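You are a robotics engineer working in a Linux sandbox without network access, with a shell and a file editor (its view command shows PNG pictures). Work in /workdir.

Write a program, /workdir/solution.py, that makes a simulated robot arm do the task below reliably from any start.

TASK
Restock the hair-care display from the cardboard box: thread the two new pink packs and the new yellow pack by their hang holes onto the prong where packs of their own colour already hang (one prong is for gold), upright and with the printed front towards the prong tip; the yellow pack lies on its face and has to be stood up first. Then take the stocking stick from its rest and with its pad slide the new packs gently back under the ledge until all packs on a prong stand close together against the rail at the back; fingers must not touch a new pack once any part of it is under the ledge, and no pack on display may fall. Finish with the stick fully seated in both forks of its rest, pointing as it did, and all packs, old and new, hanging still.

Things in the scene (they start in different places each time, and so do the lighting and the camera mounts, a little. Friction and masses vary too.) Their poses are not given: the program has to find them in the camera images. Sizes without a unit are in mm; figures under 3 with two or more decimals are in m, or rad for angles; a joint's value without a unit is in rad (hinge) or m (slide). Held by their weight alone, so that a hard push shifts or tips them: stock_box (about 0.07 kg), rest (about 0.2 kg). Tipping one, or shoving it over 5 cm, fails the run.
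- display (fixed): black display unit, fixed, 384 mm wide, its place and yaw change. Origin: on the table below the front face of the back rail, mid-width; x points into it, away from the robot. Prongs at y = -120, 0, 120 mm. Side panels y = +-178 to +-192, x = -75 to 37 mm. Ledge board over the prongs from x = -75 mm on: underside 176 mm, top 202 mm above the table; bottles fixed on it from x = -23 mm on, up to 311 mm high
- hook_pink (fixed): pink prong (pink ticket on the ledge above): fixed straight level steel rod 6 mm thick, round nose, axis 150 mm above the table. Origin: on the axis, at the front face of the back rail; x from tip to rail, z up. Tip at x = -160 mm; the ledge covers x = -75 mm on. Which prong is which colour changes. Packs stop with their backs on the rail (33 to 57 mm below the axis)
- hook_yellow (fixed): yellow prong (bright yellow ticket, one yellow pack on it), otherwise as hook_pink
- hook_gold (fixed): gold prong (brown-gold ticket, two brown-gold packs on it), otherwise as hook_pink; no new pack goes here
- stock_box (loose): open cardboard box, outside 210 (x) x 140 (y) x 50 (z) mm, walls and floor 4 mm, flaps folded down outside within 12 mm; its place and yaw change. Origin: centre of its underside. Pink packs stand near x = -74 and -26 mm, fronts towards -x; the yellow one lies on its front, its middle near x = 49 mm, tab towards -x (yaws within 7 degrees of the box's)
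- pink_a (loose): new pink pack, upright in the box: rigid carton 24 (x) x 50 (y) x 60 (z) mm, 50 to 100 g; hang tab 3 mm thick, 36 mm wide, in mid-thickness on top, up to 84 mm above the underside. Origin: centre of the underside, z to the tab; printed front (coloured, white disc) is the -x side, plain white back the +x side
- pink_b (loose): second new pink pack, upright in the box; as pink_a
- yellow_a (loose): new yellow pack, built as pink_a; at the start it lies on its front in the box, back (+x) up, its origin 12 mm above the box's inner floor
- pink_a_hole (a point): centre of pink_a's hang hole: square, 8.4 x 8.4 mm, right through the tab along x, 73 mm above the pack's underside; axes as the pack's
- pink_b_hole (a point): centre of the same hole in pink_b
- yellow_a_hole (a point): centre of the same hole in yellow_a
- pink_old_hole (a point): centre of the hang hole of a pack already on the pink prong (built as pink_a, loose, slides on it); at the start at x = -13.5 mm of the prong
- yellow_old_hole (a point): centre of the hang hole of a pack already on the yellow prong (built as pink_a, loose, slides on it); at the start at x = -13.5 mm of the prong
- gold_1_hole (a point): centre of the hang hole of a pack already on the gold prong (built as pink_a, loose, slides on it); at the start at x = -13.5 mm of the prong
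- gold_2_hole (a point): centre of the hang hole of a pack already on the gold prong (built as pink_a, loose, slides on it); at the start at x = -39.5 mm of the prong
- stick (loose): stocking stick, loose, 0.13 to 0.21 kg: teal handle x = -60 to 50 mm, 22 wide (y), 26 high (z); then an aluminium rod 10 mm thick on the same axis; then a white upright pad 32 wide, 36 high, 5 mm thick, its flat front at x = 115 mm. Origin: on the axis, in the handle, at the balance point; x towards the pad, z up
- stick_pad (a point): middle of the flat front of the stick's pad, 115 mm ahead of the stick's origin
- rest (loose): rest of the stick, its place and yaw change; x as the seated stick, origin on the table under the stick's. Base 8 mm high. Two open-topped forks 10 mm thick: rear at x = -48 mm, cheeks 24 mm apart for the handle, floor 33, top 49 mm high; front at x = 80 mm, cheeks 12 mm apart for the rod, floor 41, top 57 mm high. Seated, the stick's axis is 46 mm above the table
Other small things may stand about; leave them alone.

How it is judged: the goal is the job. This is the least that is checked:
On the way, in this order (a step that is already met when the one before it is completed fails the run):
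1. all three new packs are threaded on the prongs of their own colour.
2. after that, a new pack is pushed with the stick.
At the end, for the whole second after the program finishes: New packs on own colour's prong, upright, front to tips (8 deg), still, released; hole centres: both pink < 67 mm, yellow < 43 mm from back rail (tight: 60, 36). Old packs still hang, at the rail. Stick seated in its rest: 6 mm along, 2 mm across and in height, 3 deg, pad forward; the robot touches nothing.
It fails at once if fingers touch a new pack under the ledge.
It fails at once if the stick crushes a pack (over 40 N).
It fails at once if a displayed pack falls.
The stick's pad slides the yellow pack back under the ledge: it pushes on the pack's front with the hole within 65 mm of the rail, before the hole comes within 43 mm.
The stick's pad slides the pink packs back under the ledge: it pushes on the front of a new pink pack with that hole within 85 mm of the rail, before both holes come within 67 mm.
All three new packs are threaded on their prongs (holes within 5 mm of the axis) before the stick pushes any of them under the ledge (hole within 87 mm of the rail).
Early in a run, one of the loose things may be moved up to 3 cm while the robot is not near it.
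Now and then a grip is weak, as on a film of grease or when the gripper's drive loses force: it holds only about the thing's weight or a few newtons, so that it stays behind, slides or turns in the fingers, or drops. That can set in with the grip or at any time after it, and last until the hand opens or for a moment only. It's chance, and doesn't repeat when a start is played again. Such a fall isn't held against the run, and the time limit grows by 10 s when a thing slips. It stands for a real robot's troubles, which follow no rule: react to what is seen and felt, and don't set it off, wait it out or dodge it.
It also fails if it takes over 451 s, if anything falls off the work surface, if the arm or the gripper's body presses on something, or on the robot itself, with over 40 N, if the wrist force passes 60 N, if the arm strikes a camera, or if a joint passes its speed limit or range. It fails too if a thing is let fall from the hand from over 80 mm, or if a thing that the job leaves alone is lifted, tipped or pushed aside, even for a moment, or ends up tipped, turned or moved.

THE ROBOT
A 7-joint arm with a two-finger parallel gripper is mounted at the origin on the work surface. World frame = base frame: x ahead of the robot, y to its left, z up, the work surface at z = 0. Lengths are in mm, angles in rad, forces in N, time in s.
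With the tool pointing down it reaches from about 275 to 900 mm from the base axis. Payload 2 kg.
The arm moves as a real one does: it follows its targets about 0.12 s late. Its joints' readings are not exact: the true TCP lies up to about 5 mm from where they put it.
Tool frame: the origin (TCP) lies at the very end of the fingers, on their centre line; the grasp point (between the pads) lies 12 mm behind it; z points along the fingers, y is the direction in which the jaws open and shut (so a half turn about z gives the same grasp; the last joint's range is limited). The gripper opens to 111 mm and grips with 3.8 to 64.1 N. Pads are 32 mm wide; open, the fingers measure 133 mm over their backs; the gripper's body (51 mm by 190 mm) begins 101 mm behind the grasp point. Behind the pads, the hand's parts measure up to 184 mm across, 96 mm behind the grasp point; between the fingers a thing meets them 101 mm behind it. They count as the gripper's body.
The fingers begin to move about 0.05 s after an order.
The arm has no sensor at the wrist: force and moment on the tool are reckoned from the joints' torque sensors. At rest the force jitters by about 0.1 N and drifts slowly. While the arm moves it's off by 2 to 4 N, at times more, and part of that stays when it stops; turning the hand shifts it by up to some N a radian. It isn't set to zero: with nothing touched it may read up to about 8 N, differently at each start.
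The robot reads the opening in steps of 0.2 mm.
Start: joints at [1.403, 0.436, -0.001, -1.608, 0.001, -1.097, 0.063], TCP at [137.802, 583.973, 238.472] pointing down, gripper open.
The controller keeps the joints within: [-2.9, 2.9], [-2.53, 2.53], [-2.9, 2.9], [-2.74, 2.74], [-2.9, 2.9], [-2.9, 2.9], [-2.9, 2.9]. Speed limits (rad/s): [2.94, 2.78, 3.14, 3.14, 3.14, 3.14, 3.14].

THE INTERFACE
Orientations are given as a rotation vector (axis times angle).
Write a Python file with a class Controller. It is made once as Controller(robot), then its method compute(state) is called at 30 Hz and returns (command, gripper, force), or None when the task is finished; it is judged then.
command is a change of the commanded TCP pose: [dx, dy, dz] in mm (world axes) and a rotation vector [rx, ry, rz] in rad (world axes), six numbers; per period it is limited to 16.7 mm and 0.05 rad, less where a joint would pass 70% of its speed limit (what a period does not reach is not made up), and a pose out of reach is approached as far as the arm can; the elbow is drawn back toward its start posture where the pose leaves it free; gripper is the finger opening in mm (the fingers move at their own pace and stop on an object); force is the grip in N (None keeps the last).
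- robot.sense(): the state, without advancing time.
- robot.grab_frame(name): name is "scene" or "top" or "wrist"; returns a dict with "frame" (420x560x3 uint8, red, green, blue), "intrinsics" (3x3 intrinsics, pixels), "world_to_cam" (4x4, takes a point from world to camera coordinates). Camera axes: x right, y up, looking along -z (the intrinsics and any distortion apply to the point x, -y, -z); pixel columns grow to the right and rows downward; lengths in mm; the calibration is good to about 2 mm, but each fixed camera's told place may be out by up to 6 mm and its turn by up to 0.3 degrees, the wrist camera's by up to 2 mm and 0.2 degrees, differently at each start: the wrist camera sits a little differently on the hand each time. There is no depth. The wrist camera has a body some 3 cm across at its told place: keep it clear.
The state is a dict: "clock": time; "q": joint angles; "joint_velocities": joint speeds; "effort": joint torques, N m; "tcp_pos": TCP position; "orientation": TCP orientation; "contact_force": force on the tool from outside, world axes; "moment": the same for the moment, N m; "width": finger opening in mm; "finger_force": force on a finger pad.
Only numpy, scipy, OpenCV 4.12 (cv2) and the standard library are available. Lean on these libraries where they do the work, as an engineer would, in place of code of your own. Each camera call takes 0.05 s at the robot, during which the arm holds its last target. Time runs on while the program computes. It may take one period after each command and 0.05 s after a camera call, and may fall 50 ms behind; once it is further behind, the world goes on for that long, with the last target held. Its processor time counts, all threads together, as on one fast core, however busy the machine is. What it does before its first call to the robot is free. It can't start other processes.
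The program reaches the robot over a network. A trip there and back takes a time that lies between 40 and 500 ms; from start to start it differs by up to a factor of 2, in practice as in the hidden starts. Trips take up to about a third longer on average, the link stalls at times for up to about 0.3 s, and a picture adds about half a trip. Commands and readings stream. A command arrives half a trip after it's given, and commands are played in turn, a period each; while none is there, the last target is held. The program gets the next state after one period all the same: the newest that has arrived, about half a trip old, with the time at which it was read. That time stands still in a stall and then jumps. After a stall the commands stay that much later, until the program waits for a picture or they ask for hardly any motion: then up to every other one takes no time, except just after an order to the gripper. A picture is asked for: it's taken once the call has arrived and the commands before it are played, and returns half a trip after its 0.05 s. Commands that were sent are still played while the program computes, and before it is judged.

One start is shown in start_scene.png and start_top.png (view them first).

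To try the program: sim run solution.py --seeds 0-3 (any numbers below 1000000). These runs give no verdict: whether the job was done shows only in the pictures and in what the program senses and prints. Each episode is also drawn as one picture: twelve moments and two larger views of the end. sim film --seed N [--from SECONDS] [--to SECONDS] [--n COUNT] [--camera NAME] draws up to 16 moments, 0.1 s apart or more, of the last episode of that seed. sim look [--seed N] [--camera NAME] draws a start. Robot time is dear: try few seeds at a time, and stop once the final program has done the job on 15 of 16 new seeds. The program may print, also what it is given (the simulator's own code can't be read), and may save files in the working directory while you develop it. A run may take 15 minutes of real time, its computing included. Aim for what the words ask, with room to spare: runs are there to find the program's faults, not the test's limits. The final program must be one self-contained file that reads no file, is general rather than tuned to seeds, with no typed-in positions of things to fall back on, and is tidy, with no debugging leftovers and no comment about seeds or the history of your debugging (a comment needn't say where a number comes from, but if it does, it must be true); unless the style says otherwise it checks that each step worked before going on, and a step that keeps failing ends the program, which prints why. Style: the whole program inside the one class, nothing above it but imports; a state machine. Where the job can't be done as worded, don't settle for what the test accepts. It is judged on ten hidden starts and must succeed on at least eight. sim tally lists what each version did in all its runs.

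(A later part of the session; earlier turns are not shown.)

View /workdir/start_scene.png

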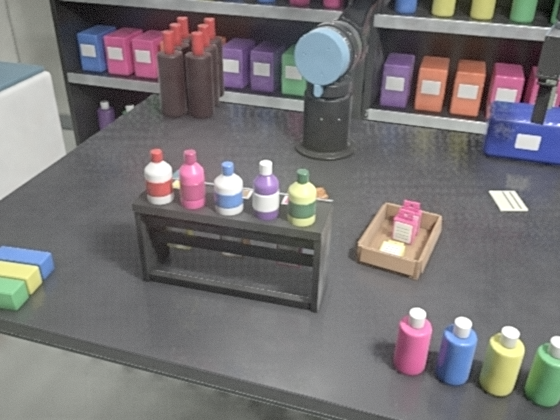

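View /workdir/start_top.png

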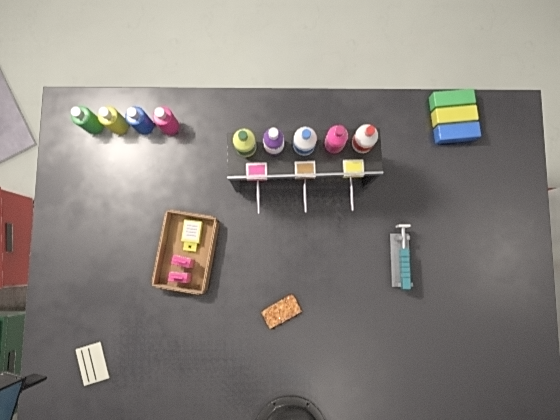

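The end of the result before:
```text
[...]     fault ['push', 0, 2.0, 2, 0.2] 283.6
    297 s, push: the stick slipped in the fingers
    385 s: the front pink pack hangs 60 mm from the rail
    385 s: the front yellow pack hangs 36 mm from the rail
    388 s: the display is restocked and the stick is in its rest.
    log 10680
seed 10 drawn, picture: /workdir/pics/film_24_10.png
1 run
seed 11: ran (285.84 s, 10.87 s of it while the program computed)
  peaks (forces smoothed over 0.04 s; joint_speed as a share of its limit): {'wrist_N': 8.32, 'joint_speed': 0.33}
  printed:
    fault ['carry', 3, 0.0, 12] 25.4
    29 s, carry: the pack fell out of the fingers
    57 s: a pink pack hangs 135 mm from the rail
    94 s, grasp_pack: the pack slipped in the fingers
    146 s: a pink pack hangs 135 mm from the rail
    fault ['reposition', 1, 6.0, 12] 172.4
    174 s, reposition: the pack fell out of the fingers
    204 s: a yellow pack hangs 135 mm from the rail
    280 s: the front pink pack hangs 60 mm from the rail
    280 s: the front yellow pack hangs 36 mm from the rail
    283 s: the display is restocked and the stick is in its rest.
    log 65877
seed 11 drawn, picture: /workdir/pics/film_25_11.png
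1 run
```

```bash
cd /workdir; grep -v "_track_box" log/10680.txt | cut -c1-170 | awk '$1>55 && $1<200 || $1>280 && $1<335'; echo; grep -v "_track_box" log/65877.txt | cut -c1-170 | awk '$1>24 && $1<130'
```

```bash
cd /workdir; grep -v "_track_box" log/10638.txt | cut -c1-170 | awk '$1>18 && $1<42 || $1>92 && $1<150'; python3 dev/t8.py 10638 24 29.5 | awk 'NR%2'
```

```text
55.2   best 18 pink 0.82 [450.06 286.75   3.    -7.58   0.19   0.13] cpu 0.36
55.2   best 18 yellow 0.91 [568.31 276.56  14.85 -34.84 -89.89  25.93] cpu 0.43
55.2 == grasp_pack [ 0.63  0.55 -0.02 -1.77  0.02 -0.83  0.71]
55.2   plan [ -4.  -0.  30.   0.   0. 180.] 50 tool [ 446.19  287.2    33.01   -7.58    0.19 -179.87] None
57.8   fit 19 _take pack [449.86 286.61   2.27  -7.64   0.22   0.07] sup 0.86 hole [450.13 286.48  75.27]
60.1   fit 20 _take pack [449.94 286.65   2.46  -7.66   0.27   0.16] sup 0.84 hole [450.26 286.4   75.46]
61.5   fit 21 _take pack [  4.74  -1.88  29.61  -0.05   0.04 179.98] sup 0.95 hole [  4.69  -1.9  -43.39]
63.6   hand 22 [   4.96   -1.94   29.6    -0.04    0.22 -179.97] sup0 0.95 1 slip 0.1 ff 10.0
63.6 == carry [ 0.68  0.5  -0.06 -1.91  0.05 -0.74  0.73]
67.4   hand 23 [   4.83   -2.03   29.57   -0.02    0.1  -179.98] sup0 0.95 1 slip 0.0 ff 10.0
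67.4 == thread [-0.13  0.54 -0.05 -1.84  0.04 -0.77 -0.14]
69.4   hand 24 [  2.97  -1.9   31.37  -0.12  -1.95 179.91] sup0 0.70 13 slip 2.0 ff 10.0
69.4 !!!! ('the pack slipped in the fingers', 'set_down')
69.4 == set_down [-0.14  0.56 -0.03 -1.78  0.03 -0.8  -0.13]
75.0   feel [  0.   0. -16.] True went 11.8 peak 19.7 absmax [ 1.74  2.89 19.74]
77.2 == find_pack [-0.13  0.47 -0.08 -1.95  0.06 -0.69 -0.11]
81.6   best 26 pink 0.93 [ 505.43 -134.28   -0.59   -7.74    0.12    0.19] cpu 0.37
81.6 == grasp_pack [-0.21  0.44 -0.09 -1.97  0.06 -0.73 -0.07]
81.6   plan [ -4.  -0.  30.   0.   0. 180.] 50 tool [ 501.52 -133.84   29.42   -7.74    0.12 -179.81] None
83.6   fit 27 _take pack [ 505.06 -134.31   -1.13   -7.55    0.08    0.17] sup 0.85 hole [ 505.13 -134.54   71.87]
85.9   fit 28 _take pack [ 505.26 -134.43   -0.78   -7.76    0.17    0.2 ] sup 0.88 hole [ 505.44 -134.71   72.22]
87.2   fit 29 _take pack [   4.17   -2.06   29.54    0.13   -0.17 -179.94] sup 0.86 hole [  4.39  -1.99 -43.46]
89.4   hand 30 [   3.95   -2.09   29.83    0.07   -0.22 -179.9 ] sup0 0.88 1 slip 0.3 ff 10.0
89.4 == carry [-0.15  0.49 -0.06 -1.94  0.05 -0.72 -0.11]
91.0   hand 31 [   3.9    -2.08   29.79    0.07   -0.27 -179.91] sup0 0.88 1 slip 0.3 ff 10.0
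91.0 == thread [-0.14  0.53 -0.03 -1.84  0.02 -0.77 -0.13]
91.0 #### FAULT ['thread', 2, 5.5, 12]
93.1 !!!! ('the pack fell out of the fingers', 'dropped')
93.1 == dropped [-0.14  0.56 -0.02 -1.78  0.02 -0.79 -0.12]
93.1 == find_pack [-0.14  0.56 -0.02 -1.78  0.02 -0.79 -0.12]
99.1   best 34 pink 0.90 [550.08 -91.8   24.58  -9.8    0.02 -90.  ] cpu 0.30
99.1 == grasp_pack [-0.26  0.36  0.01 -2.31  0.18 -0.03 -0.21]
99.1   plan [ 0. 12. 32. 90. 90.  0.] 24 tool [555.52 -60.27  12.58 -99.8    0.   179.98] [456.68 -97.14  25.    -4.17   0.   -90.  ]
105.8   fit 35 _take pack [552.61 -93.3   23.96  -9.41   0.08 -89.98] sup 0.93 hole [564.55 -21.28  23.98]
109.7   fit 36 _take pack [552.48 -93.79  24.79  -9.55   0.16 -89.95] sup 0.87 hole [564.59 -21.8   24.86]
111.6   fit 37 _take pack [ 32.47  -2.32 -12.86 -90.37  -0.22  89.99] sup 1.00 hole [-40.53  -1.85 -12.84]
113.8   hand 38 [ 32.04  -2.04 -12.81 -90.2   -0.21  89.19] sup0 1.00 1 slip 1.1 ff 10.0
113.8 == reposition [ 0.    0.57 -0.06 -1.84  0.05 -0.73  1.65]
115.8   hand 39 [ 32.3   -2.09 -12.59 -90.13  -0.24  89.82] sup0 1.00 1 slip 0.5 ff 10.0
121.6   feel [  0.   0. -10.] False went 10.0 peak 2.9 absmax [0.59 0.97 2.93]
125.7 == find_pack [-0.24  0.31  0.14 -2.08 -0.06 -0.76  0.22]
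132.2   best 41 pink 0.93 [454.35 -94.85  24.58  -4.3    0.03 -90.02] cpu 0.39
132.2 == grasp_pack [ 0.    0.46 -0.04 -1.95  0.03 -0.73  0.09]
132.2   plan [  0.     9.19  32.29  90.   -50.   180.  ] 24 tool [ 456.77  -62.65   15.37   85.73   40.02 -179.96] [458.86 -67.22   0.    -4.17   0.     0.  ]
140.4   fit 42 _take pack [450.96 -98.26  24.19  -4.63   0.24 -90.04] sup 0.97 hole [456.86 -25.5   24.15]
144.4   fit 43 _take pack [450.87 -98.19  24.19  -4.95   0.36 -90.12] sup 0.82 hole [457.17 -25.46  24.03]
147.7   fit 44 _take pack [-30.5   -1.88  13.69  89.73  -0.09 129.87] sup 0.90 hole [ 25.52  -2.07 -33.11]
149.9   hand 45 [-30.91  -1.92  13.79  89.74  -0.14 129.37] sup0 0.84 1 slip 0.6 ff 10.0
149.9 == reposition [ 0.67  0.74 -0.39 -2.04 -0.53 -0.78 -0.7 ]
159.9   hand 46 [-30.41  -1.92  13.91  89.7   -0.07 130.06] sup0 0.86 1 slip 0.1 ff 10.0
164.2   feel [  0.   0. -10.] True went 4.7 peak 12.2 absmax [ 1.71  2.26 12.18]
171.8 == find_pack [ 0.19  0.4  -0.33 -1.98  0.18 -0.78 -0.1 ]
176.9   best 48 pink 0.94 [458.89 -63.75  -0.69  -4.37   0.11   0.16] cpu 0.36
176.9 == grasp_pack [-0.04  0.38 -0.16 -2.1   0.09 -0.67 -0.11]
176.9   plan [ -4.  -0.  30.   0.   0. 180.] 50 tool [ 454.96  -63.53   29.31   -4.37    0.11 -179.84] None
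179.0   fit 49 _take pack [458.58 -63.85  -1.29  -4.1    0.17   0.13] sup 0.91 hole [458.79 -64.02  71.71]
181.3   fit 50 _take pack [458.7  -63.94  -0.86  -4.38   0.24   0.14] sup 0.90 hole [458.99 -64.15  72.14]
182.7   fit 51 _take pack [  4.16  -1.97  29.68   0.04  -0.14 179.99] sup 0.87 hole [  4.34  -1.99 -43.32]
184.8   hand 52 [   4.01   -2.03   29.78    0.02   -0.2  -179.96] sup0 0.88 1 slip 0.1 ff 10.0
184.8 == carry [ 0.02  0.42 -0.11 -2.07  0.08 -0.66 -0.07]
186.9   hand 53 [   4.02   -2.05   29.81    0.01   -0.17 -179.94] sup0 0.88 1 slip 0.2 ff 10.0
186.9 == thread [-0.12  0.54 -0.06 -1.83  0.05 -0.77 -0.15]
189.0   hand 54 [   4.49   -2.01   29.71    0.13    0.08 -179.98] sup0 0.81 1 slip 0.2 ff 10.0
191.7   feel [17.97 -1.01  0.  ] False went 18.0 peak 2.1 absmax [2.08 0.73 1.34]
192.3   hand 55 [  4.55  -1.99  29.68   0.03   0.12 179.99] sup0 0.76 13 slip 0.2 ff 10.0
194.8   feel [14.69 -0.83  0.  ] False went 14.7 peak 0.7 absmax [0.95 1.56 1.66]
195.4   hand 56 [  4.6   -1.99  29.64   0.03   0.13 180.  ] sup0 0.84 1 slip 0.2 ff 10.0
195.4 == release [-0.15  0.6  -0.01 -1.7   0.01 -0.84 -0.11]
198.2   fit 57 _state_release pack [ 604.2  -129.65   74.7    -3.15    0.66    0.7 ] sup 0.77 hole [ 604.99 -130.59  147.69]
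198.2 == find_pack [-0.15  0.51 -0.01 -1.68  0.01 -0.95 -0.11]
281.1   hand 83 [  -3.29   -1.87  -10.32   -0.25   -9.97 -179.9 ] sup0 0.85 1 slip 0.5 ff 11.0
281.1 == push [-0.54  0.42 -0.01 -2.02  0.22 -0.58 -0.88]
283.6   hand 84 [  -3.3    -2.04  -10.14   -0.12   -9.94 -179.93] sup0 0.83 1 slip 0.7 ff 11.0
283.6 #### FAULT ['push', 0, 2.0, 2, 0.2]
289.3   feel [92.85 -5.22  0.  ] False went 93.0 peak 2.9 absmax [2.87 1.32 2.77]
294.0   feel [ 7.99 -0.45  0.  ] True went 4.1 peak 5.8 absmax [5.83 0.58 0.99]
297.1   hand 85 [  -4.62   -2.08   -2.54   -0.17   -9.57 -179.91] sup0 0.63 13 slip 8.4 ff 11.0
297.1 !!!! ('the stick slipped in the fingers', 'seat')
297.1 == seat [-0.13  0.35 -0.1  -2.19  0.14 -0.44 -0.28]
300.8   hand 86 [  -4.59   -2.08   -2.47   -0.15   -9.6  -179.91] sup0 0.81 1 slip 0.1 ff 11.0
302.9   hand 87 [  -4.63   -2.29   -2.53   -0.06   -9.56 -179.93] sup0 0.90 1 slip 0.0 ff 11.0
302.9   fit 87 _track_rest rest [ 447.35 -267.97   -1.09    9.39   -0.02    0.25] sup 0.84
305.4   hand 88 [  -4.63   -2.14   -2.5    -0.12   -9.55 -179.9 ] sup0 0.83 1 slip 0.0 ff 11.0
308.0   feel [ -0.03   0.12 -17.02] False went 17.0 peak 1.9 absmax [0.61 1.46 1.88]
311.1   feel [ 0.  0. -3.] False went 3.0 peak 0.3 absmax [0.57 1.19 0.49]
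312.7 == check_seat [-0.54  0.46 -0.   -2.03  0.22 -0.53 -0.89]
316.6   best 90 teal 0.82 [ 446.68 -267.62   45.16    9.33   -0.02    0.02] cpu 0.28
316.6   fit 90 _track_rest rest [ 446.96 -267.37   -1.02    9.38    0.08    0.28] sup 0.92
316.6 == grasp_stick [-0.49  0.45 -0.07 -1.81  0.04 -0.88 -0.73]
316.6   plan [  5.08  -0.    -9.82   0.   -10.   180.  ] 22 tool [ 451.7  -266.79   35.34    9.33  -10.02 -179.98] None
318.9   fit 91 _take stick [ 447.08 -268.06   44.73    9.36   -0.04    0.05] sup 0.88
321.2   fit 92 _take stick [ 446.8  -268.03   45.09    9.32   -0.16    0.23] sup 0.72
322.6   fit 93 _take stick [  -3.44   -1.92  -10.87   -0.24   -9.92 -179.84] sup 0.90
324.7   hand 94 [  -3.52   -1.8   -10.75   -0.3    -9.85 -179.83] sup0 0.80 1 slip 0.1 ff 11.0
324.7 == push [-0.54  0.42 -0.01 -2.02  0.22 -0.58 -0.88]
327.4   hand 95 [  -3.39   -1.99  -10.31   -0.17   -9.92 -179.86] sup0 0.85 1 slip 0.6 ff 11.0
333.1   feel [92.85 -5.22  0.  ] False went 93.0 peak 0.8 absmax [1.56 2.88 1.57]

25.4   hand 9 [  0.76   0.16  29.39  -0.19   0.08 179.89] sup0 0.87 1 slip 0.4 ff 10.0
25.4 == carry [ 0.74  0.47 -0.08 -1.95  0.05 -0.72  0.85]
25.4 #### FAULT ['carry', 3, 0.0, 12]
29.4 !!!! ('the pack fell out of the fingers', 'dropped')
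29.4 == dropped [ 0.22  0.51 -0.06 -1.88  0.05 -0.75  0.21]
29.4 == find_pack [ 0.22  0.51 -0.06 -1.89  0.05 -0.75  0.21]
33.5   best 12 pink 0.84 [459.74 290.51   1.94  -5.51   0.14   0.02] cpu 0.34
33.5   best 12 pink 0.49 [422.08 313.87   5.92   3.17   0.12  -0.1 ] cpu 0.38
33.5   best 12 pink 0.85 [420.12 303.01  22.29  -9.49   0.51 -48.58] cpu 0.53
33.5   best 12 yellow 0.48 [436.55 280.13  14.94 167.94 -89.94   6.28] cpu 0.40
33.5 == grasp_pack [ 0.69  0.52 -0.05 -1.83  0.04 -0.8   0.76]
33.5   plan [  0.  -0.  30.   0.   0. 180.] 50 tool [ 459.81  290.49   31.94   -5.51    0.14 -179.98] None
36.7   fit 13 _take pack [459.72 290.66   1.88  -5.83   0.13   0.01] sup 0.90 hole [459.88 290.63  74.88]
38.7   fit 14 _take pack [459.69 290.57   1.77  -5.6    0.18  -0.01] sup 0.88 hole [459.92 290.57  74.77]
39.9   fit 15 _take pack [  0.25   0.22  29.78  -0.16  -0.01 179.89] sup 0.89 hole [  0.27   0.08 -43.22]
41.7   hand 16 [  0.64   0.25  29.09  -0.17   0.   179.85] sup0 0.85 1 slip 0.8 ff 7.0
41.7 == carry [ 0.67  0.51 -0.05 -1.87  0.04 -0.76  0.7 ]
44.1   hand 17 [  0.46   0.3   29.38  -0.17  -0.   179.79] sup0 0.90 1 slip 0.5 ff 7.0
45.8   hand 18 [  0.44   0.29  29.43  -0.15  -0.   179.8 ] sup0 0.93 1 slip 0.4 ff 7.0
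47.4   hand 19 [  0.58   0.25  29.36  -0.14   0.07 179.83] sup0 0.85 1 slip 0.5 ff 7.0
47.4   fit 19 _measure_prong prong [724.71  -0.21  -0.9   -4.44   0.01   0.03] sup 1.00
47.4 == thread [ 0.14  0.5  -0.06 -1.9   0.04 -0.74  0.14]
49.3   hand 20 [  0.54   0.24  29.43  -0.15   0.07 179.83] sup0 0.85 1 slip 0.4 ff 7.0
52.0   feel [17.95 -1.39 -0.  ] False went 18.0 peak 1.5 absmax [1.54 0.63 0.58]
52.4   hand 21 [  0.51   0.25  29.43  -0.13   0.05 179.83] sup0 0.82 1 slip 0.4 ff 7.0
54.8   feel [14.83 -1.15 -0.  ] False went 14.9 peak 0.7 absmax [0.78 0.85 0.95]
55.3   hand 22 [  0.76   0.23  29.86  -0.1    0.29 179.8 ] sup0 0.85 1 slip 0.2 ff 7.0
55.3 == release [ 0.1   0.57 -0.02 -1.76  0.02 -0.81  0.14]
57.5   fit 23 _state_release pack [590.15  10.14  73.97  -4.58  -0.11  -0.03] sup 0.94 hole [590.01  10.19 146.97]
57.5 == find_pack [ 0.1   0.48 -0.03 -1.74  0.02 -0.92  0.15]
63.2   best 25 pink 0.53 [419.72 288.42  29.59  -0.62  -0.08 -90.02] cpu 0.39
63.2   best 25 pink 0.86 [420.18 302.74  22.54  -9.34   0.49 -48.86] cpu 0.51
63.2   best 25 yellow 0.47 [436.57 280.38  16.74 132.22 -89.97  41.96] cpu 0.40
63.2 == grasp_pack [ 0.7   0.53 -0.02 -1.76  0.02 -0.85  0.83]
63.2 == drag [ 0.7   0.53 -0.02 -1.76  0.02 -0.85  0.83]
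74.2 == find_pack [ 0.64  0.54  0.   -1.74 -0.   -0.86 -0.67]
80.8   best 27 pink 0.82 [485.35 270.2   28.    -3.05   0.15 -90.04] cpu 0.32
80.8   best 27 yellow 0.88 [581.35 263.    14.67  34.36 -89.87 -41.85] cpu 0.37
80.8 == grasp_pack [ 0.69  0.46 -0.1  -1.83  0.06 -0.86  0.71]
80.8   plan [  0.    10.18  33.64 -90.    58.   180.  ] 24 tool [487.11 303.79  17.8  -92.95 -32.04 179.82] [457.68 293.17   4.    -3.68   0.     0.  ]
87.8   fit 28 _take pack [486.06 270.37  26.79  -2.98   0.14 -90.07] sup 0.80 hole [489.86 343.27  26.71]
91.5   fit 29 _take pack [486.63 270.08  26.07  -2.97   0.15 -90.02] sup 0.66 hole [490.41 342.98  26.04]
92.5   fit 30 _take pack [ 33.87  -0.2    9.96 -90.37   0.16 122.08] sup 0.94 hole [-27.98   0.31 -28.81]
94.3   hand 31 [ 34.27   0.18  12.75 -90.22   0.08 120.11] sup0 0.76 13 slip 5.0 ff 10.0
94.3 !!!! ('the pack slipped in the fingers', 'set_down')
94.3 == set_down [ 0.9   0.84 -0.11 -1.5  -0.28 -1.26  2.57]
111.0   feel [  0.   0. -16.] True went 11.2 peak 8.9 absmax [1.69 2.02 8.88]
119.4 == find_pack [ 0.42  0.25  0.06 -2.16 -0.02 -0.74  0.12]
125.0   best 33 pink 0.91 [389.05 150.31  -0.51  11.08   0.11  -0.03] cpu 0.36
125.0   best 33 yellow 0.48 [445.52 278.73  18.36 159.46 -89.96  14.45] cpu 0.41
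125.0 == grasp_pack [ 0.46  0.31 -0.12 -2.21  0.06 -0.63 -0.08]
125.0   plan [ -4.  -0.  30.   0.   0. 180.] 50 tool [385.18 149.56  29.5   11.08   0.11 179.97] None
127.4   fit 34 _take pack [388.73 150.42  -1.51  11.06   0.09   0.02] sup 0.92 hole [388.85 150.42  71.49]
129.5   fit 35 _take pack [388.89 150.37  -1.04  11.09   0.13  -0.02] sup 0.89 hole [389.05 150.43  71.96]
```

```text
18.8   best 5 pink 0.85 [410.18 291.76   4.65   5.54   0.16   0.12] cpu 0.35
18.8   best 5 pink 0.84 [457.92 292.89   3.81  -2.06   0.18   0.03] cpu 0.33
18.8   best 5 yellow 0.53 [434.38 289.15  17.3  151.04 -89.95  28.5 ] cpu 0.39
18.8 == grasp_pack [ 0.69  0.5  -0.04 -1.84  0.03 -0.8   0.66]
18.8   plan [  4.  -0.  30.   0.   0. 180.] 50 tool [ 414.25  292.09   34.64    5.54    0.16 -179.88] None
21.7   fit 6 _take pack [409.73 291.77   3.74   5.49   0.17   0.16] sup 0.92 hole [409.96 291.59  76.74]
24.2   fit 7 _take pack [409.88 291.77   3.94   5.51   0.26   0.14] sup 0.88 hole [410.23 291.62  76.94]
25.4   fit 8 _take pack [ -3.77  -1.33  29.65   0.27  -0.12 179.91] sup 0.93 hole [ -3.62  -1.45 -43.35]
28.6 !!!! ('the fingers did not keep hold of it', 'find_pack')
28.6 == find_pack [ 0.74  0.46 -0.07 -1.96  0.05 -0.72  0.54]
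32.6   best 11 pink 0.85 [409.52 295.6    4.66   5.51   0.16   0.13] cpu 0.36
32.6   best 11 pink 0.84 [457.97 292.85   4.09  -2.21   0.29  -0.04] cpu 0.31
32.6   best 11 yellow 0.92 [573.09 287.1   15.94  19.9  -89.89 -21.14] cpu 0.41
32.6 == grasp_pack [ 0.74  0.38 -0.11 -2.07  0.06 -0.7   0.61]
32.6   plan [  4.  -0.  30.   0.   0. 180.] 50 tool [ 413.6   295.92   34.65    5.51    0.16 -179.87] None
35.7   fit 12 _take pack [409.38 295.57   4.17   5.4    0.13   0.09] sup 0.92 hole [409.56 295.47  77.17]
38.1   fit 13 _take pack [409.33 295.56   3.99   5.48   0.21   0.1 ] sup 0.89 hole [409.61 295.46  76.99]
39.4   fit 14 _take pack [ -3.77  -1.27  30.03  -0.14  -0.11 179.93] sup 0.95 hole [ -3.64  -1.36 -42.97]
41.7   hand 15 [ -3.65  -1.17  29.7   -0.16  -0.13 179.85] sup0 0.89 1 slip 0.4 ff 10.0
41.7 == carry [ 0.75  0.47 -0.07 -1.96  0.05 -0.72  0.55]
97.6   best 35 yellow 0.90 [573.23 287.2   16.51 -91.87 -89.89  90.7 ] cpu 0.36
97.6 == grasp_pack [ 0.52  0.68  0.02 -1.56 -0.02 -0.91  0.57]
97.6 == drag [ 0.52  0.68  0.02 -1.56 -0.02 -0.91  0.57]
101.1 !!!! ('no clear way to where the hand must go', None)
101.1 !!!! ('no clear way to where the hand must go', None)
101.1 == grasp_pack [ 0.23  0.24 -0.12 -2.05  0.04 -0.85  0.03]
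101.1   plan [  1.82  -0.    33.64   0.    58.   180.  ] 50 tool [ 539.6   287.88   18.33   -1.24  -32.   -179.87] [453.77 286.48   4.    16.13   0.     0.  ]
106.0   fit 36 _take pack [ 573.1   285.82   14.93 -111.87  -89.86  110.58] sup 1.00 hole [500.11 287.45  14.87]
110.0   fit 37 _take pack [ 573.35  285.88   14.28 -123.48  -89.78  122.24] sup 0.95 hole [500.37 287.46  14.13]
112.4   fit 38 _take pack [  27.53   -1.14   20.08    0.24   58.09 -179.7 ] sup 0.91 hole [-34.44  -1.01 -18.51]
116.4   hand 39 [  27.59   -1.13   20.06    0.21   58.28 -179.73] sup0 0.93 1 slip 0.2 ff 10.0
116.4 == reposition [ 1.23  0.75 -0.63 -2.04  0.15 -0.05  0.7 ]
124.2   hand 40 [  27.82   -1.3    19.54    0.16   58.14 -179.76] sup0 0.91 1 slip 0.5 ff 10.0
128.7   feel [  0.   0. -10.] True went 4.9 peak 8.7 absmax [2.89 1.21 8.67]
133.0 == find_pack [ 0.58  0.44  0.07 -1.85 -0.04 -0.9   0.12]
138.4   best 42 yellow 0.88 [452.97 286.4    4.64  16.87   0.11   0.11] cpu 0.38
138.4 == grasp_pack [ 0.66  0.42 -0.09 -1.99  0.05 -0.73  0.56]
138.4   plan [ -4.  -0.  30.   0.   0. 180.] 50 tool [ 449.21  285.2    34.65   16.87    0.11 -179.89] None
142.1   fit 43 _take pack [452.56 286.4    4.24  16.68   0.16   0.1 ] sup 0.87 hole [452.79 286.33  77.24]
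144.4   fit 44 _take pack [452.49 286.28   3.77  16.75   0.21   0.05] sup 0.90 hole [452.76 286.29  76.77]
145.7   fit 45 _take pack [  4.13  -1.18  30.31  -0.04   0.02 179.84] sup 0.82 hole [  4.11  -1.38 -42.69]
147.9   hand 46 [  3.99  -1.2   30.25  -0.03  -0.04 179.84] sup0 0.83 1 slip 0.1 ff 10.0
147.9 == carry [ 0.67  0.49 -0.05 -1.9   0.04 -0.75  0.31]
24.21 grasp_pack [413.81 292.21  33.8 ] [-1.82  3.45  2.5 ] w 66.1 ff 0.0 42
24.33 grasp_pack [413.9  292.22  33.83] [-2.    3.35  2.64] w 66.1 ff 0.0 42
24.45 grasp_pack [413.93 292.24  33.87] [-2.04  3.32  2.78] w 66.1 ff 0.0 42
24.61 grasp_pack [413.98 292.26  33.91] [-1.77  3.49  2.72] w 56.2 ff 0.0 42
24.73 grasp_pack [413.96 292.28  33.97] [-1.81  3.31  1.93] w 49.9 ff 10.0 42
24.87 grasp_pack [414.02 292.39  34.03] [-1.87  3.33  1.78] w 49.9 ff 10.0 42
25.53 grasp_pack [414.   292.31  33.75] [-1.72  3.89  3.19] w 49.9 ff 5.1 42
25.67 grasp_pack [414.04 292.32  33.72] [-1.72  3.75  3.33] w 49.9 ff 5.0 42
25.80 grasp_pack [414.   292.29  33.7 ] [-1.44  3.76  3.03] w 49.9 ff 5.0 42
25.93 grasp_pack [413.91 292.21  33.7 ] [-1.72  3.39  2.73] w 49.9 ff 5.0 42
26.06 grasp_pack [412.88 291.2   34.28] [-1.71  3.29  2.04] w 49.9 ff 5.0 42
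26.06 grasp_pack [412.88 291.2   34.28] [-1.71  3.29  2.04] w 49.9 ff 5.0 42
26.32 grasp_pack [413.03 291.82  52.08] [-0.37  3.9   0.42] w 49.9 ff 5.0 42
26.47 grasp_pack [415.18 293.42  63.21] [0.65 3.98 2.68] w 45.5 ff 0.3 42
26.59 grasp_pack [412.69 291.44  69.75] [-0.51  4.05 -0.04] w 42.2 ff 0.0 42
26.74 grasp_pack [413.97 292.22  88.83] [-1.8   4.47  0.34] w 42.1 ff 0.0 42
26.86 grasp_pack [414.64 292.86 101.31] [-1.67  5.32  1.03] w 42.1 ff 0.0 42
27.00 grasp_pack [414.25 292.67 107.95] [-1.92  4.51  1.28] w 42.1 ff 0.0 42
27.13 grasp_pack [413.82 292.21 108.64] [-1.99  4.32  1.21] w 42.1 ff 0.0 42
27.80 grasp_pack [413.92 292.12 108.8 ] [-1.88  4.5   1.45] w 42.1 ff 0.0 66
27.95 grasp_pack [413.9  292.07 108.65] [-2.1   4.3   1.36] w 42.1 ff 0.0 66
28.07 grasp_pack [413.89 292.08 108.64] [-1.89  4.46  1.52] w 42.1 ff 0.0 66
28.21 grasp_pack [413.89 292.07 108.65] [-1.86  4.49  1.49] w 60.9 ff 0.0 66
28.33 grasp_pack [413.87 292.06 108.67] [-2.02  4.59  1.35] w 65.7 ff 0.0 66
28.47 grasp_pack [413.86 292.1  108.68] [-1.84  4.2   1.66] w 66.1 ff 0.0 66
28.60 grasp_pack [413.89 292.17 108.73] [-2.03  4.07  1.75] w 66.1 ff 0.0 66
28.73 find_pack [413.9  292.2  108.74] [-2.15  4.28  1.63] w 66.1 ff 0.0 111
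28.87 find_pack [413.86 292.15 108.88] [-2.22  4.32  1.62] w 66.1 ff 0.0 111
29.01 find_pack [413.98 292.27 109.1 ] [-2.09  4.18  1.75] w 66.1 ff 0.0 111
29.14 find_pack [414.28 292.31 109.44] [-2.49  3.76  1.34] w 81.8 ff 0.0 111
29.27 find_pack [419.15 295.19 111.95] [-4.21  3.1   1.7 ] w 107.6 ff 0.0 111
29.41 find_pack [435.98 303.55 116.91] [-2.43  2.9   1.01] w 110.8 ff 0.0 111
```

```bash
cd /workdir; python3 - <<'EOF'
import sys;sys.path.insert(0,'dev')
from show import *
L,c,V=opened('65877');out=[]
for i in (4,24,32):
    v=V[i];out.append(np.uint8(v['image'][...,::-1]))
for i in (4,24,32):
    v=V[i];out.append(np.uint8(np.dstack([c._tint(v,'yellow')*v['open']*255]*3)));print(c._blobs(v,'yellow',35,350))
mont(out,'m.png',3,['']*6)
EOF
```

View /workdir/m.png

```text
[array([502.41, 271.91,  35.  ])]
[array([506.7 , 273.72,  35.  ])]
[array([516.67, 267.35,  35.  ])]
```

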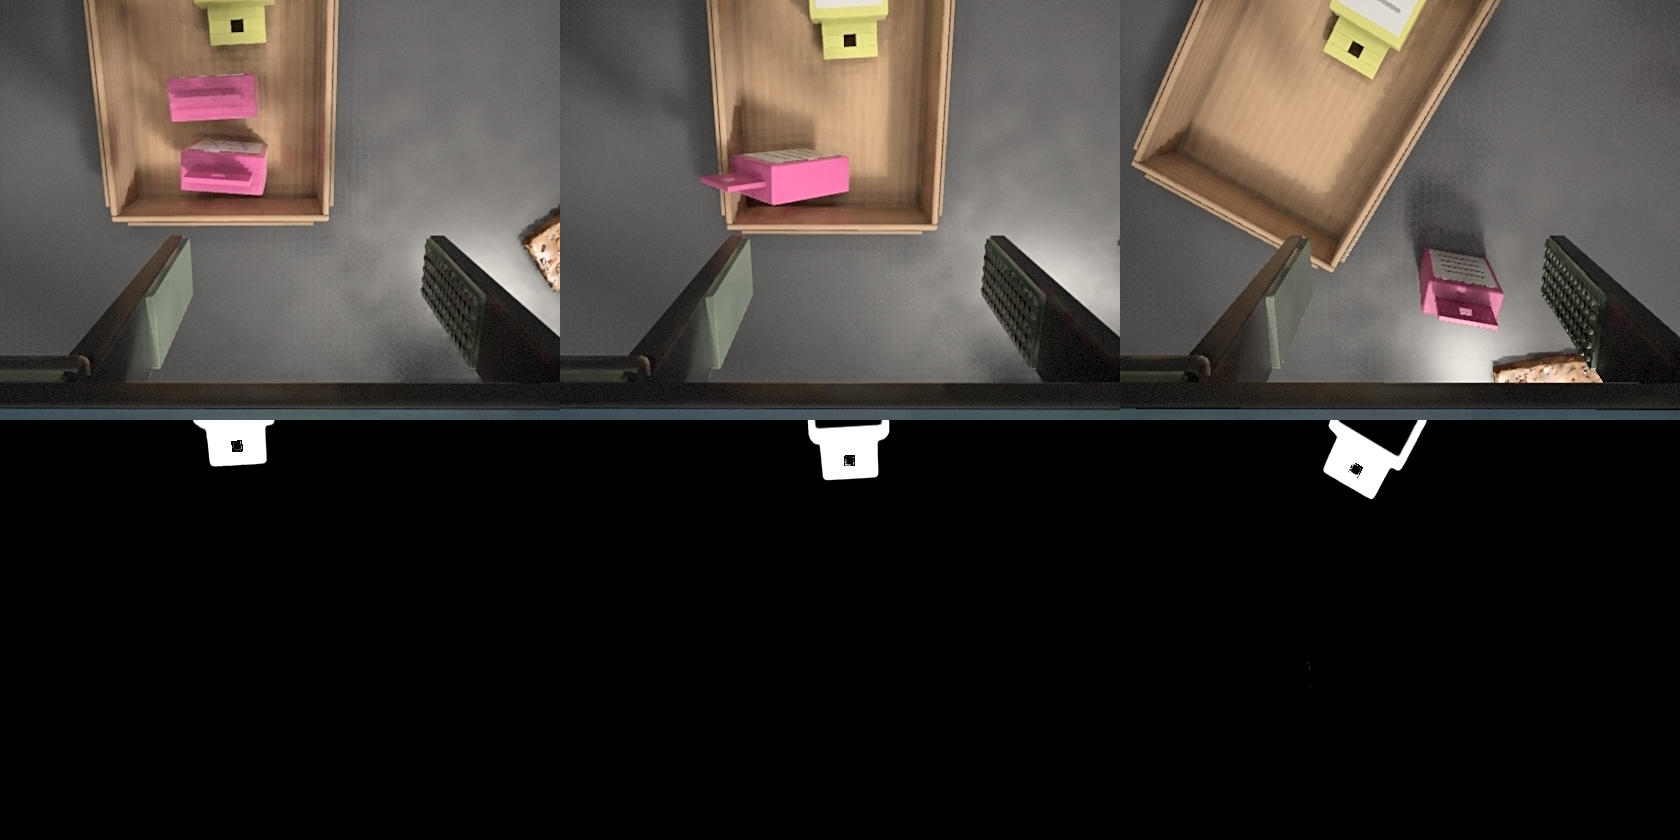

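```bash
cd /workdir; sed -n 125,258p solution.py
```

```bash
cd /workdir; sed -n 345,650p solution.py
```

```text
    # ------------------------------------------------------------------ states: looking around

    def _state_survey(self):
        """From the top camera: roughly where the display, the box, the packs and the stick are."""
        self.command = self.home = self._measured()
        self.start_joints = np.array(self.state["q"])
        self.mount = np.linalg.inv(self.robot.grab_frame("wrist")["world_to_cam"] @ self.home)
        top = self._view(self.robot.grab_frame("top"))
        yield np.zeros(6)

        lines = cv2.morphologyEx(top["image"].min(2), cv2.MORPH_TOPHAT, np.ones((7, 7), np.uint8))
        top["tints"]["bright"] = np.clip(lines / 50, 0, 1)
        height, width = lines.shape
        pose = self._pose(*self._lift(top, [(width / 2, height / 2)], 0)[0])
        for turns, reach in ((range(-30, 31, 3), 420), (np.arange(-3, 3.1, 0.75), 24)):
            guesses = [pose @ self._pose(yaw=turn) for turn in turns]
            score, pose = self._slide(self.outline_model, guesses, [top], "bright", reach, 1.0)[0]
        if score < 0.25:
            raise self.Trouble("the display is not in the top picture", None)
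        self.display = pose

        top = self._without_display(top)
        warm = [point for point in self._blobs(top, "warm", 40, 1200) if self._in_work_area(point)]
        self._note_leads(top)
        if not (warm and all(self.leads.values())):
            raise self.Trouble("box, packs or stick are not in the top picture", None)
        self.box = self._pose(*warm[0][:2])
        if self._track_box([top], 30, range(-60, 61, 3), 1.0) < 0.3:
            raise self.Trouble("the box is not in the top picture", None)
        guesses = [self._pose(*self.leads["teal"][0][:2], self.SEAT_HEIGHT, yaw) for yaw in range(-88, 90, 4)]
        _, self.stick = self._slide(self.stick_model, guesses, [top], "teal", 24, 1.0)[0]
        self.stick_zone = self.stick @ self._blocks((-72, 127, -36, 36, -self.SEAT_HEIGHT, 26))
        self._blank(top, [self.box @ self._blocks((-125, 125, -90, 90, 0, 85))[0]])
        self.clutter = self._blocks(*[(x - 55, x + 55, y - 55, y + 55, 0, 40)
                                      for x, y, _ in self._blobs(top, "warm", 10, 120)])
        return "measure_display"

    def _note_leads(self, top):
        for colour in ("pink", "yellow", "teal"):
            self.leads[colour] = [point for point in self._blobs(top, colour, 35, 35) if self._in_work_area(point)]

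    def _state_measure_display(self):
        """From above with the wrist camera: the display's pose and the colour of each prong."""
        views = []
        for y in (60, -60):
            goal = self.display @ self._down(-145, y, 205, 0)
            yield from self._travel(goal)
            views.append((yield from self._look()))
        guesses = [self.display @ self._pose(yaw=turn) for turn in (-2, 0, 2)]
        _, pose = self._slide(self.display_model, guesses, views, "warm", 30, 0.4)[0]
        pose, support = self._fit(self.display_model, pose, views, (8, 8, 5, 0.2, 0.2, 3), "warm", (12, 8, 5, 3, 2))
        if support < 0.5:
            raise self.Trouble("the display's edges do not fit", None)
        self.display = pose
        for colour in self.to_push:
            shares = []
            for y in self.PRONGS:
                view = views[0] if y >= 0 else views[1]
                pixel = self._project(view, self._apply(pose, (-56, y, 200)))
                shares.append(cv2.getRectSubPix(self._tint(view, colour), (30, 20), tuple(pixel)).mean())
            if np.sum(np.array(shares) > 0.5) != 1:
                raise self.Trouble(f"there is not exactly one {colour} ticket", None)
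            self.prong_of[colour] = self.PRONGS[np.argmax(shares)]
        return "find_pack"

    def _finder(self):
        """The state that looks for the thing whose turn it is."""
        return "find_pack" if self.to_hang else "find_stick"

    def _state_dropped(self):
        """Look for the fallen thing below where it left the fingers."""
        self.held = None
        self.leads[self.to_hang[0] if self.to_hang else "teal"] = [self.lost_at]
        yield np.zeros(6)
        return self._finder()

    def _state_search(self):
        """Something is lost: get the arm out of the top camera's way and look for it."""
        self.opening, lost_near = self.WIDE_OPEN, self.command[:3, 3]
        yield from self._travel(self.home)
        yield from self._settle()
        self._note_leads(self._without_display(self._view(self.robot.grab_frame("top"))))
        colour = self.to_hang[0] if self.to_hang else "teal"
        self.leads[colour].sort(key=lambda point: np.linalg.norm(point - lost_near))
        for y in (self.prong_of.get(colour), 0):    # the top camera cannot see below the packs that hang
            self.leads[colour].append(self._apply(self.display, (-110, y or 0, 20)))
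        return self._finder()

    # ------------------------------------------------------------------ states: the packs

    def _state_find_pack(self):
        colour = self.to_hang[0]
        if not self.leads[colour]:
            raise self.Trouble(f"no {colour} pack where it was expected", "search")
        lead = self.leads[colour][0]
        bearing = np.degrees(np.arctan2(lead[1], lead[0]))
        views = yield from self._look_at(lead, self._yaw(self.box) if self._floor(lead) else bearing, 290, 75)
        found = self._find_packs(views, colour, lead, 0.55) if views else []
        if not found:
            self.leads[colour].pop(0)
            return "find_pack"
        if np.linalg.norm(lead - self.box[:3, 3]) < 150:
            self._track_box(views, 44, (-8, -4, 0, 4, 8), 0.25)
        for other in set(self.to_hang):
            seen = found if other == colour else self._find_packs(views, other, lead, 0.7)
            kept = [pose for pose in self.loose[other] if np.linalg.norm(pose[:3, 3] - lead) > 160]
            self.loose[other] = (seen + kept if seen else self.loose[other])[:self.to_hang.count(other)]
            if other != colour and seen:
                self.leads[other] = [self._apply(pose, self.pack_model["middle"]) for pose in self.loose[other]]
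        nearest = min(range(len(found)), key=lambda i: (np.linalg.norm(found[i][:3, 3] - lead) > 110,
                                                        np.hypot(*found[i][:2, 3])))
        self.target, self.views = self.loose[colour].pop(nearest), views
        return "grasp_pack"

    def _take(self, model, colour, pose, grasp, width, outside, force, retry):
        """Approach a thing, measure it again from close by, close the fingers on it and lift it."""
        self.opening = width + self.SPARE
        yield from self._travel(outside)
        view = yield from self._look()
        close, support = self._fit(model, pose, [view], (5, 5, 1.5, 0.2, 0.2, 3), colour, (12, 8, 5, 3, 2))
        match = self._match(model, close, [view], colour)
        if support + match < 1.2:
            raise self.Trouble("it is no longer where it was seen", retry)
        turned = close @ self._pose(yaw=180)
        if model is self.pack_model and self._match(model, turned, [view], colour) > match:
            self.target, self.views = turned, [view]
            raise self.Trouble("the pack faces the other way", "grasp_pack")
        way_out = outside[:3, 3] - (pose @ grasp)[:3, 3]
        tool = close @ grasp @ self._pose(y=-self.jaw_centre)
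        yield from self._move(self._shifted(tool, way_out * 0.6), 150)
        yield from self._move(tool, 110)
        views = [view, (yield from self._look())]
        views += [other for other in self.views if self._difference(other["tool"], view["tool"])[1] < 15]
        close, _ = self._fit(model, close, views, (3, 3, 3, 0.25, 0.25, 2), None, (4, 3, 2))
```

```text
        for pose in self._way_to(self._overhead(place)) or []:
            yield from self._move(pose)
        return self._finder()

    def _state_reposition(self):
        """Put the held thing down the way it was planned, to grasp it anew."""
        yield from self._travel(self._shifted(self.drop_off @ np.linalg.inv(self.held["pose"]), (0, 0, 60)))
        if self.to_hang:
            self._check_pack((yield from self._look()), 4)
        return (yield from self._put(self.drop_off, 6))

    def _state_set_down(self):
        """The grip is not to be trusted: put the pack down close by, to take it afresh."""
        if not self._holding():
            raise self.Trouble("the pack fell out of the fingers", "dropped")
        grasp, obstacles = np.linalg.inv(self.held["pose"]), self._obstacles()
        here = self.command @ self.held["pose"]
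        places = self._places(here, True, obstacles)
        below = self._pose(*here[:2, 3], self._floor(here[:3, 3]), self._yaw(here))
        if here[2, 2] > 0.9 and self._gap(below @ self.pack_model["bulk"], obstacles) > 6:
            places.insert(0, below)
        for place in places:
            above = self._shifted(place @ grasp, (0, 0, 60))
            if self._can_put(place, grasp, self.held["width"], obstacles) and self._way_to(above):
                yield from self._travel(above)
                return (yield from self._put(place, 12))
        return "let_go"

    def _state_let_go(self):
        """However the thing hangs in the fingers, lower it on to free table and open them."""
        if not self._holding():
            return "dropped"
        colour, width = self.held["colour"], self.held["width"]
        room, obstacles = self._blocks((-90, 110, -60, 60, -100, 0)), self._obstacles()[1:]
        spots = [self.display @ self._down(x, y, 12, 0) for x in (-260, -300, -230) for y in (0, 60, -60, 120, -120)]
        spot = max(spots, key=lambda spot: min(self._gap(spot @ room, obstacles), 5)
                   - np.linalg.norm((spot - self.command)[:2, 3]) / 200)
        yield from self._travel(self._shifted(spot, (0, 0, 110)))
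        yield from self._settle()
        if not self._holding():
            return "dropped"
        yield from self._feel(np.array([0, 0, -110.0]), 15, 5)
        self.held = None
        yield from self._jaws(width + 30)
        yield from self._move(self._shifted(spot, (0, 0, 150)), 130)
        self.leads[colour].insert(0, spot[:3, 3] + (0, 0, 15))
        return self._finder()

    def _tool_for_hole(self, x):
        """The tool pose that has the held pack upright with its hole on its prong's axis at x."""
        colour = self.held["colour"]
        pack = self.near_prong.get(colour, self.display) @ self._pose(
            x, self.prong_of[colour], self.PRONG_HEIGHT - self.HOLE[2])
        return pack @ np.linalg.inv(self.held["pose"])

    def _measure_prong(self, views, leeway):
        colour = self.held["colour"]
        model = self.prong_models[self.prong_of[colour]]
        screens = np.concatenate([self._hung_blocks(), *[view["tool"] @ self.held["pose"]
                                  @ self.pack_model["solids"] for view in views[-1:]]])
        return self._fit(model, self.near_prong.get(colour, self.display), views, leeway, None,
                         (7, 4, 3, 2), screens)

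    def _state_carry(self):
        """Bring the pack before its prong and measure the prong from both sides."""
        colour = self.held["colour"]
        views = []
        for side in (0,) if self.hung[colour] else (40, -40, 0):
            goal = self._shifted(self._tool_for_hole(self.TIP - 32), side * self.display[:3, 1])
            yield from self._move(goal) if views else self._travel(goal)
            views.append((yield from self._look()))
            self._check_pack(views[-1], 2)
        if not self.hung[colour]:
            pose, support = self._measure_prong(views, (0.01, 3, 3, 0.01, 0.01, 0.3))
            if support < 0.4:
                raise self.Trouble("the prong's edges do not fit", None)
            self.near_prong[colour] = pose
        return "thread"

    def _hole_on_prong(self, pack, colour):
        """The place of a pack's hole: along its prong, and its distance from the axis."""
        x, y, z = self._apply(np.linalg.inv(self.near_prong[colour]) @ pack, self.HOLE)
        return x, np.hypot(y - self.prong_of[colour], z - self.PRONG_HEIGHT)

    def _hanging(self, colour, x):
        """Pose of a pack that hangs on the prong of a colour with its hole at x."""
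        return self.near_prong[colour] @ self._pose(x, self.prong_of[colour], self.PRONG_HEIGHT - 1.2 - self.HOLE[2])

    def _shove(self, colour, x):
        """Note that a pack with its hole at x has pushed the one before it along."""
        self.hung[colour] = [self._hanging(colour, max(self._hole_on_prong(pose, colour)[0], x + self.PACK_THICKNESS))
                             for pose in self.hung[colour]]

    def _state_thread(self):
        """Slide the hole over the tip, making sure it is on before going further."""
        colour = self.held["colour"]
        axis = self.near_prong[colour][:3, 0]
        yield from self._move(self._tool_for_hole(self.TIP - 8), 100)
        yield from self._pause(1.0)
        self._check_pack((yield from self._look()), 1.5)
        depth = self.TIP - 8
        final = self.HANG_AT
        for goal in (self.TIP + 10, final, final):
            if goal - depth < 4:
                break
            blocked = yield from self._feel((goal - depth) * axis, 12, 5)
            view = yield from self._look()
            if not self._holding():
                return "release"
            self._shove(colour, self._hole_on_prong(view["tool"] @ self.held["pose"], colour)[0])
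            pose = self._in_hand(view)
            if pose is None and not blocked:
                depth = goal
                continue
            slip = self._slip(pose, self.HOLE)
            if pose is not None and slip > 1.5:
                self.held["pose"] = pose
            depth, off_axis = self._hole_on_prong(view["tool"] @ self.held["pose"], colour)
            if depth < self.TIP + 4 or off_axis > 6:
                yield from self._move(self._shifted(self.command, -32 * axis), 60)
                if not self.hung[colour]:
                    del self.near_prong[colour]
                raise self.Trouble("the tip missed the hole", "set_down" if slip > 1.5 else "carry")
            if slip > 1.5:
                final = min(final, depth + 16)
        return "release"

    def _state_release(self):
        """Let the pack hang, rise, and see that it does."""
        colour = self.held["colour"]
        depth, _ = self._hole_on_prong(self.command @ self.held["pose"], colour)
        self.held = None
        yield from self._jaws(72)
        yield from self._move(self._shifted(self.command, (0, 0, 62) - 12 * self.display[:3, 0]), 130)
        view = yield from self._look()
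        self._blank(view, self._hung_blocks())
        guesses = [self._hanging(colour, x) for x in np.arange(self.TIP + 2, depth + 7, 2.0)]
        guess = max(guesses, key=lambda pose: self._match(self.pack_model, pose, [view], colour))
        pose, _ = self._fit(self.pack_model, guess, [view], (3, 2, 1, 1, 1, 4), colour, (6, 3, 2), self._hung_blocks())
        depth, off_axis = self._hole_on_prong(pose, colour)
        if self._match(self.pack_model, pose, [view], colour) < 0.45 or off_axis > 8 or depth < self.TIP:
            raise self.Trouble("the pack is not hanging on the prong", "dropped")
        self.hung[colour].append(self._hanging(colour, depth))
        self.to_hang.pop(0)
        self.leads[colour] = [self._apply(pose, self.pack_model["middle"]) for pose in self.loose[colour]]
        print(f"{self.state['clock']:.0f} s: a {colour} pack hangs {-depth:.0f} mm from the rail")
        return self._finder()

    # ------------------------------------------------------------------ states: the stick

    def _sight_stick(self):
        """Look at the stick, and at the rest if the stick is on it."""
        while self.leads["teal"]:
            lead = self.leads["teal"][0]
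            yaw = self._yaw(self.stick if self.rest is None else self.rest)
            self.views = yield from self._look_at(lead + 20 * self._pose(yaw=yaw)[:3, 0], yaw, 320)
            pose = self._find_stick(self.views) if self.views else None
            if pose is not None:
                self.stick = self.target = pose
                self.leads["teal"] = [pose[:3, 3]]
                guess = self._pose(*pose[:2, 3], 0, self._yaw(pose)) if self.rest is None else self.rest
                if np.linalg.norm(guess[:2, 3] - pose[:2, 3]) < 60:
                    self._track_rest(self.views, pose @ self.stick_model["bulk"], guess, 30)
                return
            self.leads["teal"].pop(0)
        raise self.Trouble("the stick is not where it was expected", "search")

    def _state_find_stick(self):
        yield from self._sight_stick()
        return "grasp_stick"

    def _state_grasp_stick(self):
        pose, self.stick = self.target, None
        if abs(pose[2, 1]) > 0.7:
            return "roll_stick"
        obstacles = self._obstacles()
        options = [(abs(tilt - 10) + abs(x - 3) + 2 * z, self._grasp_at(x, 0, z, 0, tilt), 22)
                   for tilt in (10, 0, 25, 40) for x in (3, -20, 25, -40) for z in (2, 6, 12)]
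        plan = next(self._grasps(self.stick_model, pose, options, obstacles), None)
        if plan is None:
            raise self.Trouble("the stick lies where it cannot be grasped", "find_stick")
        grasp, width, outside, _ = plan
        balanced = abs(grasp[0, 3]) < 12 and grasp[2, 2] < -0.95
        view = yield from self._take(self.stick_model, "teal", pose, grasp, width, outside,
                                     self.STICK_GRIP * (1 if balanced else 2), "find_stick")
        self._check_stick(view)
        return "push" if self.to_push and balanced else "seat"

    def _state_roll_stick(self):
        """On its side the stick does not fit its rest."""
        pose, obstacles = self.target, self._obstacles()
        plan = self._plan_roll(pose, True, obstacles) or self._plan_roll(pose, False, obstacles)
        if plan is None:
            raise self.Trouble("the stick lies on its side where it cannot be grasped", "find_stick")
        grasp, width, outside, self.drop_off = plan
        yield from self._take(self.stick_model, "teal", pose, grasp, width, outside, self.FIRM_GRIP, "find_stick")
        return "reposition"

    def _check_stick(self, view):
        """Follow small shifts of the stick in the fingers; raise on large ones."""
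        if not self._holding():
            raise self.Trouble("the stick fell out of the fingers", "dropped")
        pose = self._in_hand(view)
        slip = self._slip(pose, (0, 0, 0))
        if pose is not None and slip > 1.5:
            self.held["pose"] = pose
        if slip > 4:
            usable = pose is not None and abs(pose[2, 0]) < 0.65
            raise self.Trouble("the stick slipped in the fingers", "seat" if usable else "let_go")

    def _state_push(self):
        """Slide the packs of one prong back until they are felt to stand against the rail."""
        colour = self.to_push[0]
        display, y = self.near_prong[colour], self.prong_of[colour]
        tight = -self.PACK_THICKNESS * (len(self.hung[colour]) + 1)

        def tool_for_pad(x):
            return display @ self._pose(x - self.PAD[0], y, self.PUSH_HEIGHT) @ np.linalg.inv(self.held["pose"])

        yield from self._travel(tool_for_pad(self.TIP - 20))
        self._check_stick((yield from self._look()))
        yield from self._move(tool_for_pad(self.TIP - 10))
        yield from self._settle()
        blocked = yield from self._feel((tight - 5 - self.TIP + 10) * display[:3, 0], 25, 8)
        if not blocked:
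            yield from self._feel(8 * display[:3, 0], 1.5, 3)
        end = self._measured()
        yield from self._move(self._shifted(self.command, -8 * display[:3, 0]), 20)
        yield from self._move(tool_for_pad(self.TIP - 20), 150)
        self._check_stick((yield from self._look()))
        reached = self._apply(np.linalg.inv(display) @ end @ self.held["pose"], self.PAD)[0]
        if reached < tight - 4:
            raise self.Trouble(f"the {colour} packs stopped {tight - reached:.0f} mm short", None)
        self.hung[colour] = [self._hanging(colour, tight + self.PACK_THICKNESS * (i + 0.5))
                             for i in range(len(self.hung[colour]))]
        self.to_push.pop(0)
        return "push" if self.to_push else "seat"

    def _state_seat(self):
        """Measure the rest from both sides of the held stick and lower the stick into the forks."""
        def tool_for(y, height):
            return self.rest @ self._pose(0, y, self.SEAT_HEIGHT + height) @ np.linalg.inv(self.held["pose"])

        views = []
        for side in (42, -42):
            yield from self._move(tool_for(side, 40)) if views else self._travel(tool_for(side, 40))
            view = yield from self._look()
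            self._check_stick(view)
            view["hand"] = np.concatenate([view["hand"], view["tool"] @ self.held["pose"] @ self.stick_model["bulk"]])
            views.append(view)
        self._track_rest(views, (), self.rest, 0)
        yield from self._move(tool_for(0, 32))
        yield from self._move(tool_for(0, 20), 100)
        yield from self._pause(1.0)
        self._check_stick((yield from self._look()))
        blocked = yield from self._feel((tool_for(0, 3) - self.command)[:3, 3], 12, 5)
        height = (self._measured() - tool_for(0, 0))[2, 3]
        if blocked and height > 10:
            yield from self._move(tool_for(0, 40), 100)
            raise self.Trouble("the stick came down on a fork", None)
        if not blocked:
            yield from self._feel(np.array([0, 0, -3.0]), 1.5, 3)
        self.held = None
        yield from self._jaws(44)
        yield from self._move(self._shifted(self.command, (0, 0, 70)), 130)
        self.stick = self.rest @ self._pose(z=self.SEAT_HEIGHT)
        self.leads["teal"] = [self.stick[:3, 3]]
        return "check_seat"

    def _state_check_seat(self):
        yield from self._sight_stick()
        offset = np.linalg.inv(self.rest @ self._pose(z=self.SEAT_HEIGHT)) @ self.stick
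        if (np.abs(offset[:3, 3]) > (4, 2, 4)).any() or self._difference(offset, np.eye(4))[1] > 3:
            raise self.Trouble("the stick is not fully seated", "grasp_stick")
        return "grasp_stick" if self.to_push else "inspect"

    def _state_inspect(self):
        """Look under the ledge: the front pack of each stack must hang where a tight stack ends."""
        x, y, z = self._apply(self.display, (-215, 0, 235))
        yaw = np.degrees(np.arctan2(y, x)) + 4      # in the plane of the arm, whose links are offset
        yield from self._travel(self._down(x, y, z, yaw))
        yield from self._move(self._down(x, y, z, yaw, 40))
        views = [(yield from self._look())]
        display, _ = self._fit(self.display_model, self.display, views, (3, 3, 3, 0.2, 0.2, 0.3), None, (7, 4, 3, 2))
        ledge = display @ self._blocks((-77, 37, -192, 192, 176, 203))
        for colour in self.hung:
            tight = self.PACK_THICKNESS * (len(self.hung[colour]) + 0.5)
            guesses = [display @ np.linalg.inv(self.near_prong[colour]) @ self._hanging(colour, -tight - out)
                       for out in (0, 6, 14, 26)]
            pose, support = max((self._fit(self.pack_model, guess, views, (6, 2, 0.3, 2, 1, 5), colour,
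                                           (8, 5, 3, 2), ledge) for guess in guesses), key=lambda fit: fit[1])
            distance = -self._apply(np.linalg.inv(display) @ pose, self.HOLE)[0]
            print(f"{self.state['clock']:.0f} s: the front {colour} pack hangs {distance:.0f} mm from the rail")
            if support < 0.4 or distance > tight + 4.5:
                self.to_push.append(colour)
        yield from self._move(self._down(x, y, z, yaw))
        yield from self._settle()
        if self.to_push:
            raise self.Trouble("packs are not tight against the rail",
                               "find_stick" if self.state["clock"] < self.LAST_REPEAT else "stop")
        return "done"

    # ------------------------------------------------------------------ finding things

    def _blobs(self, view, colour, height, least):
        """Centres of the patches of a colour, taken to lie at a height, the largest first."""
```

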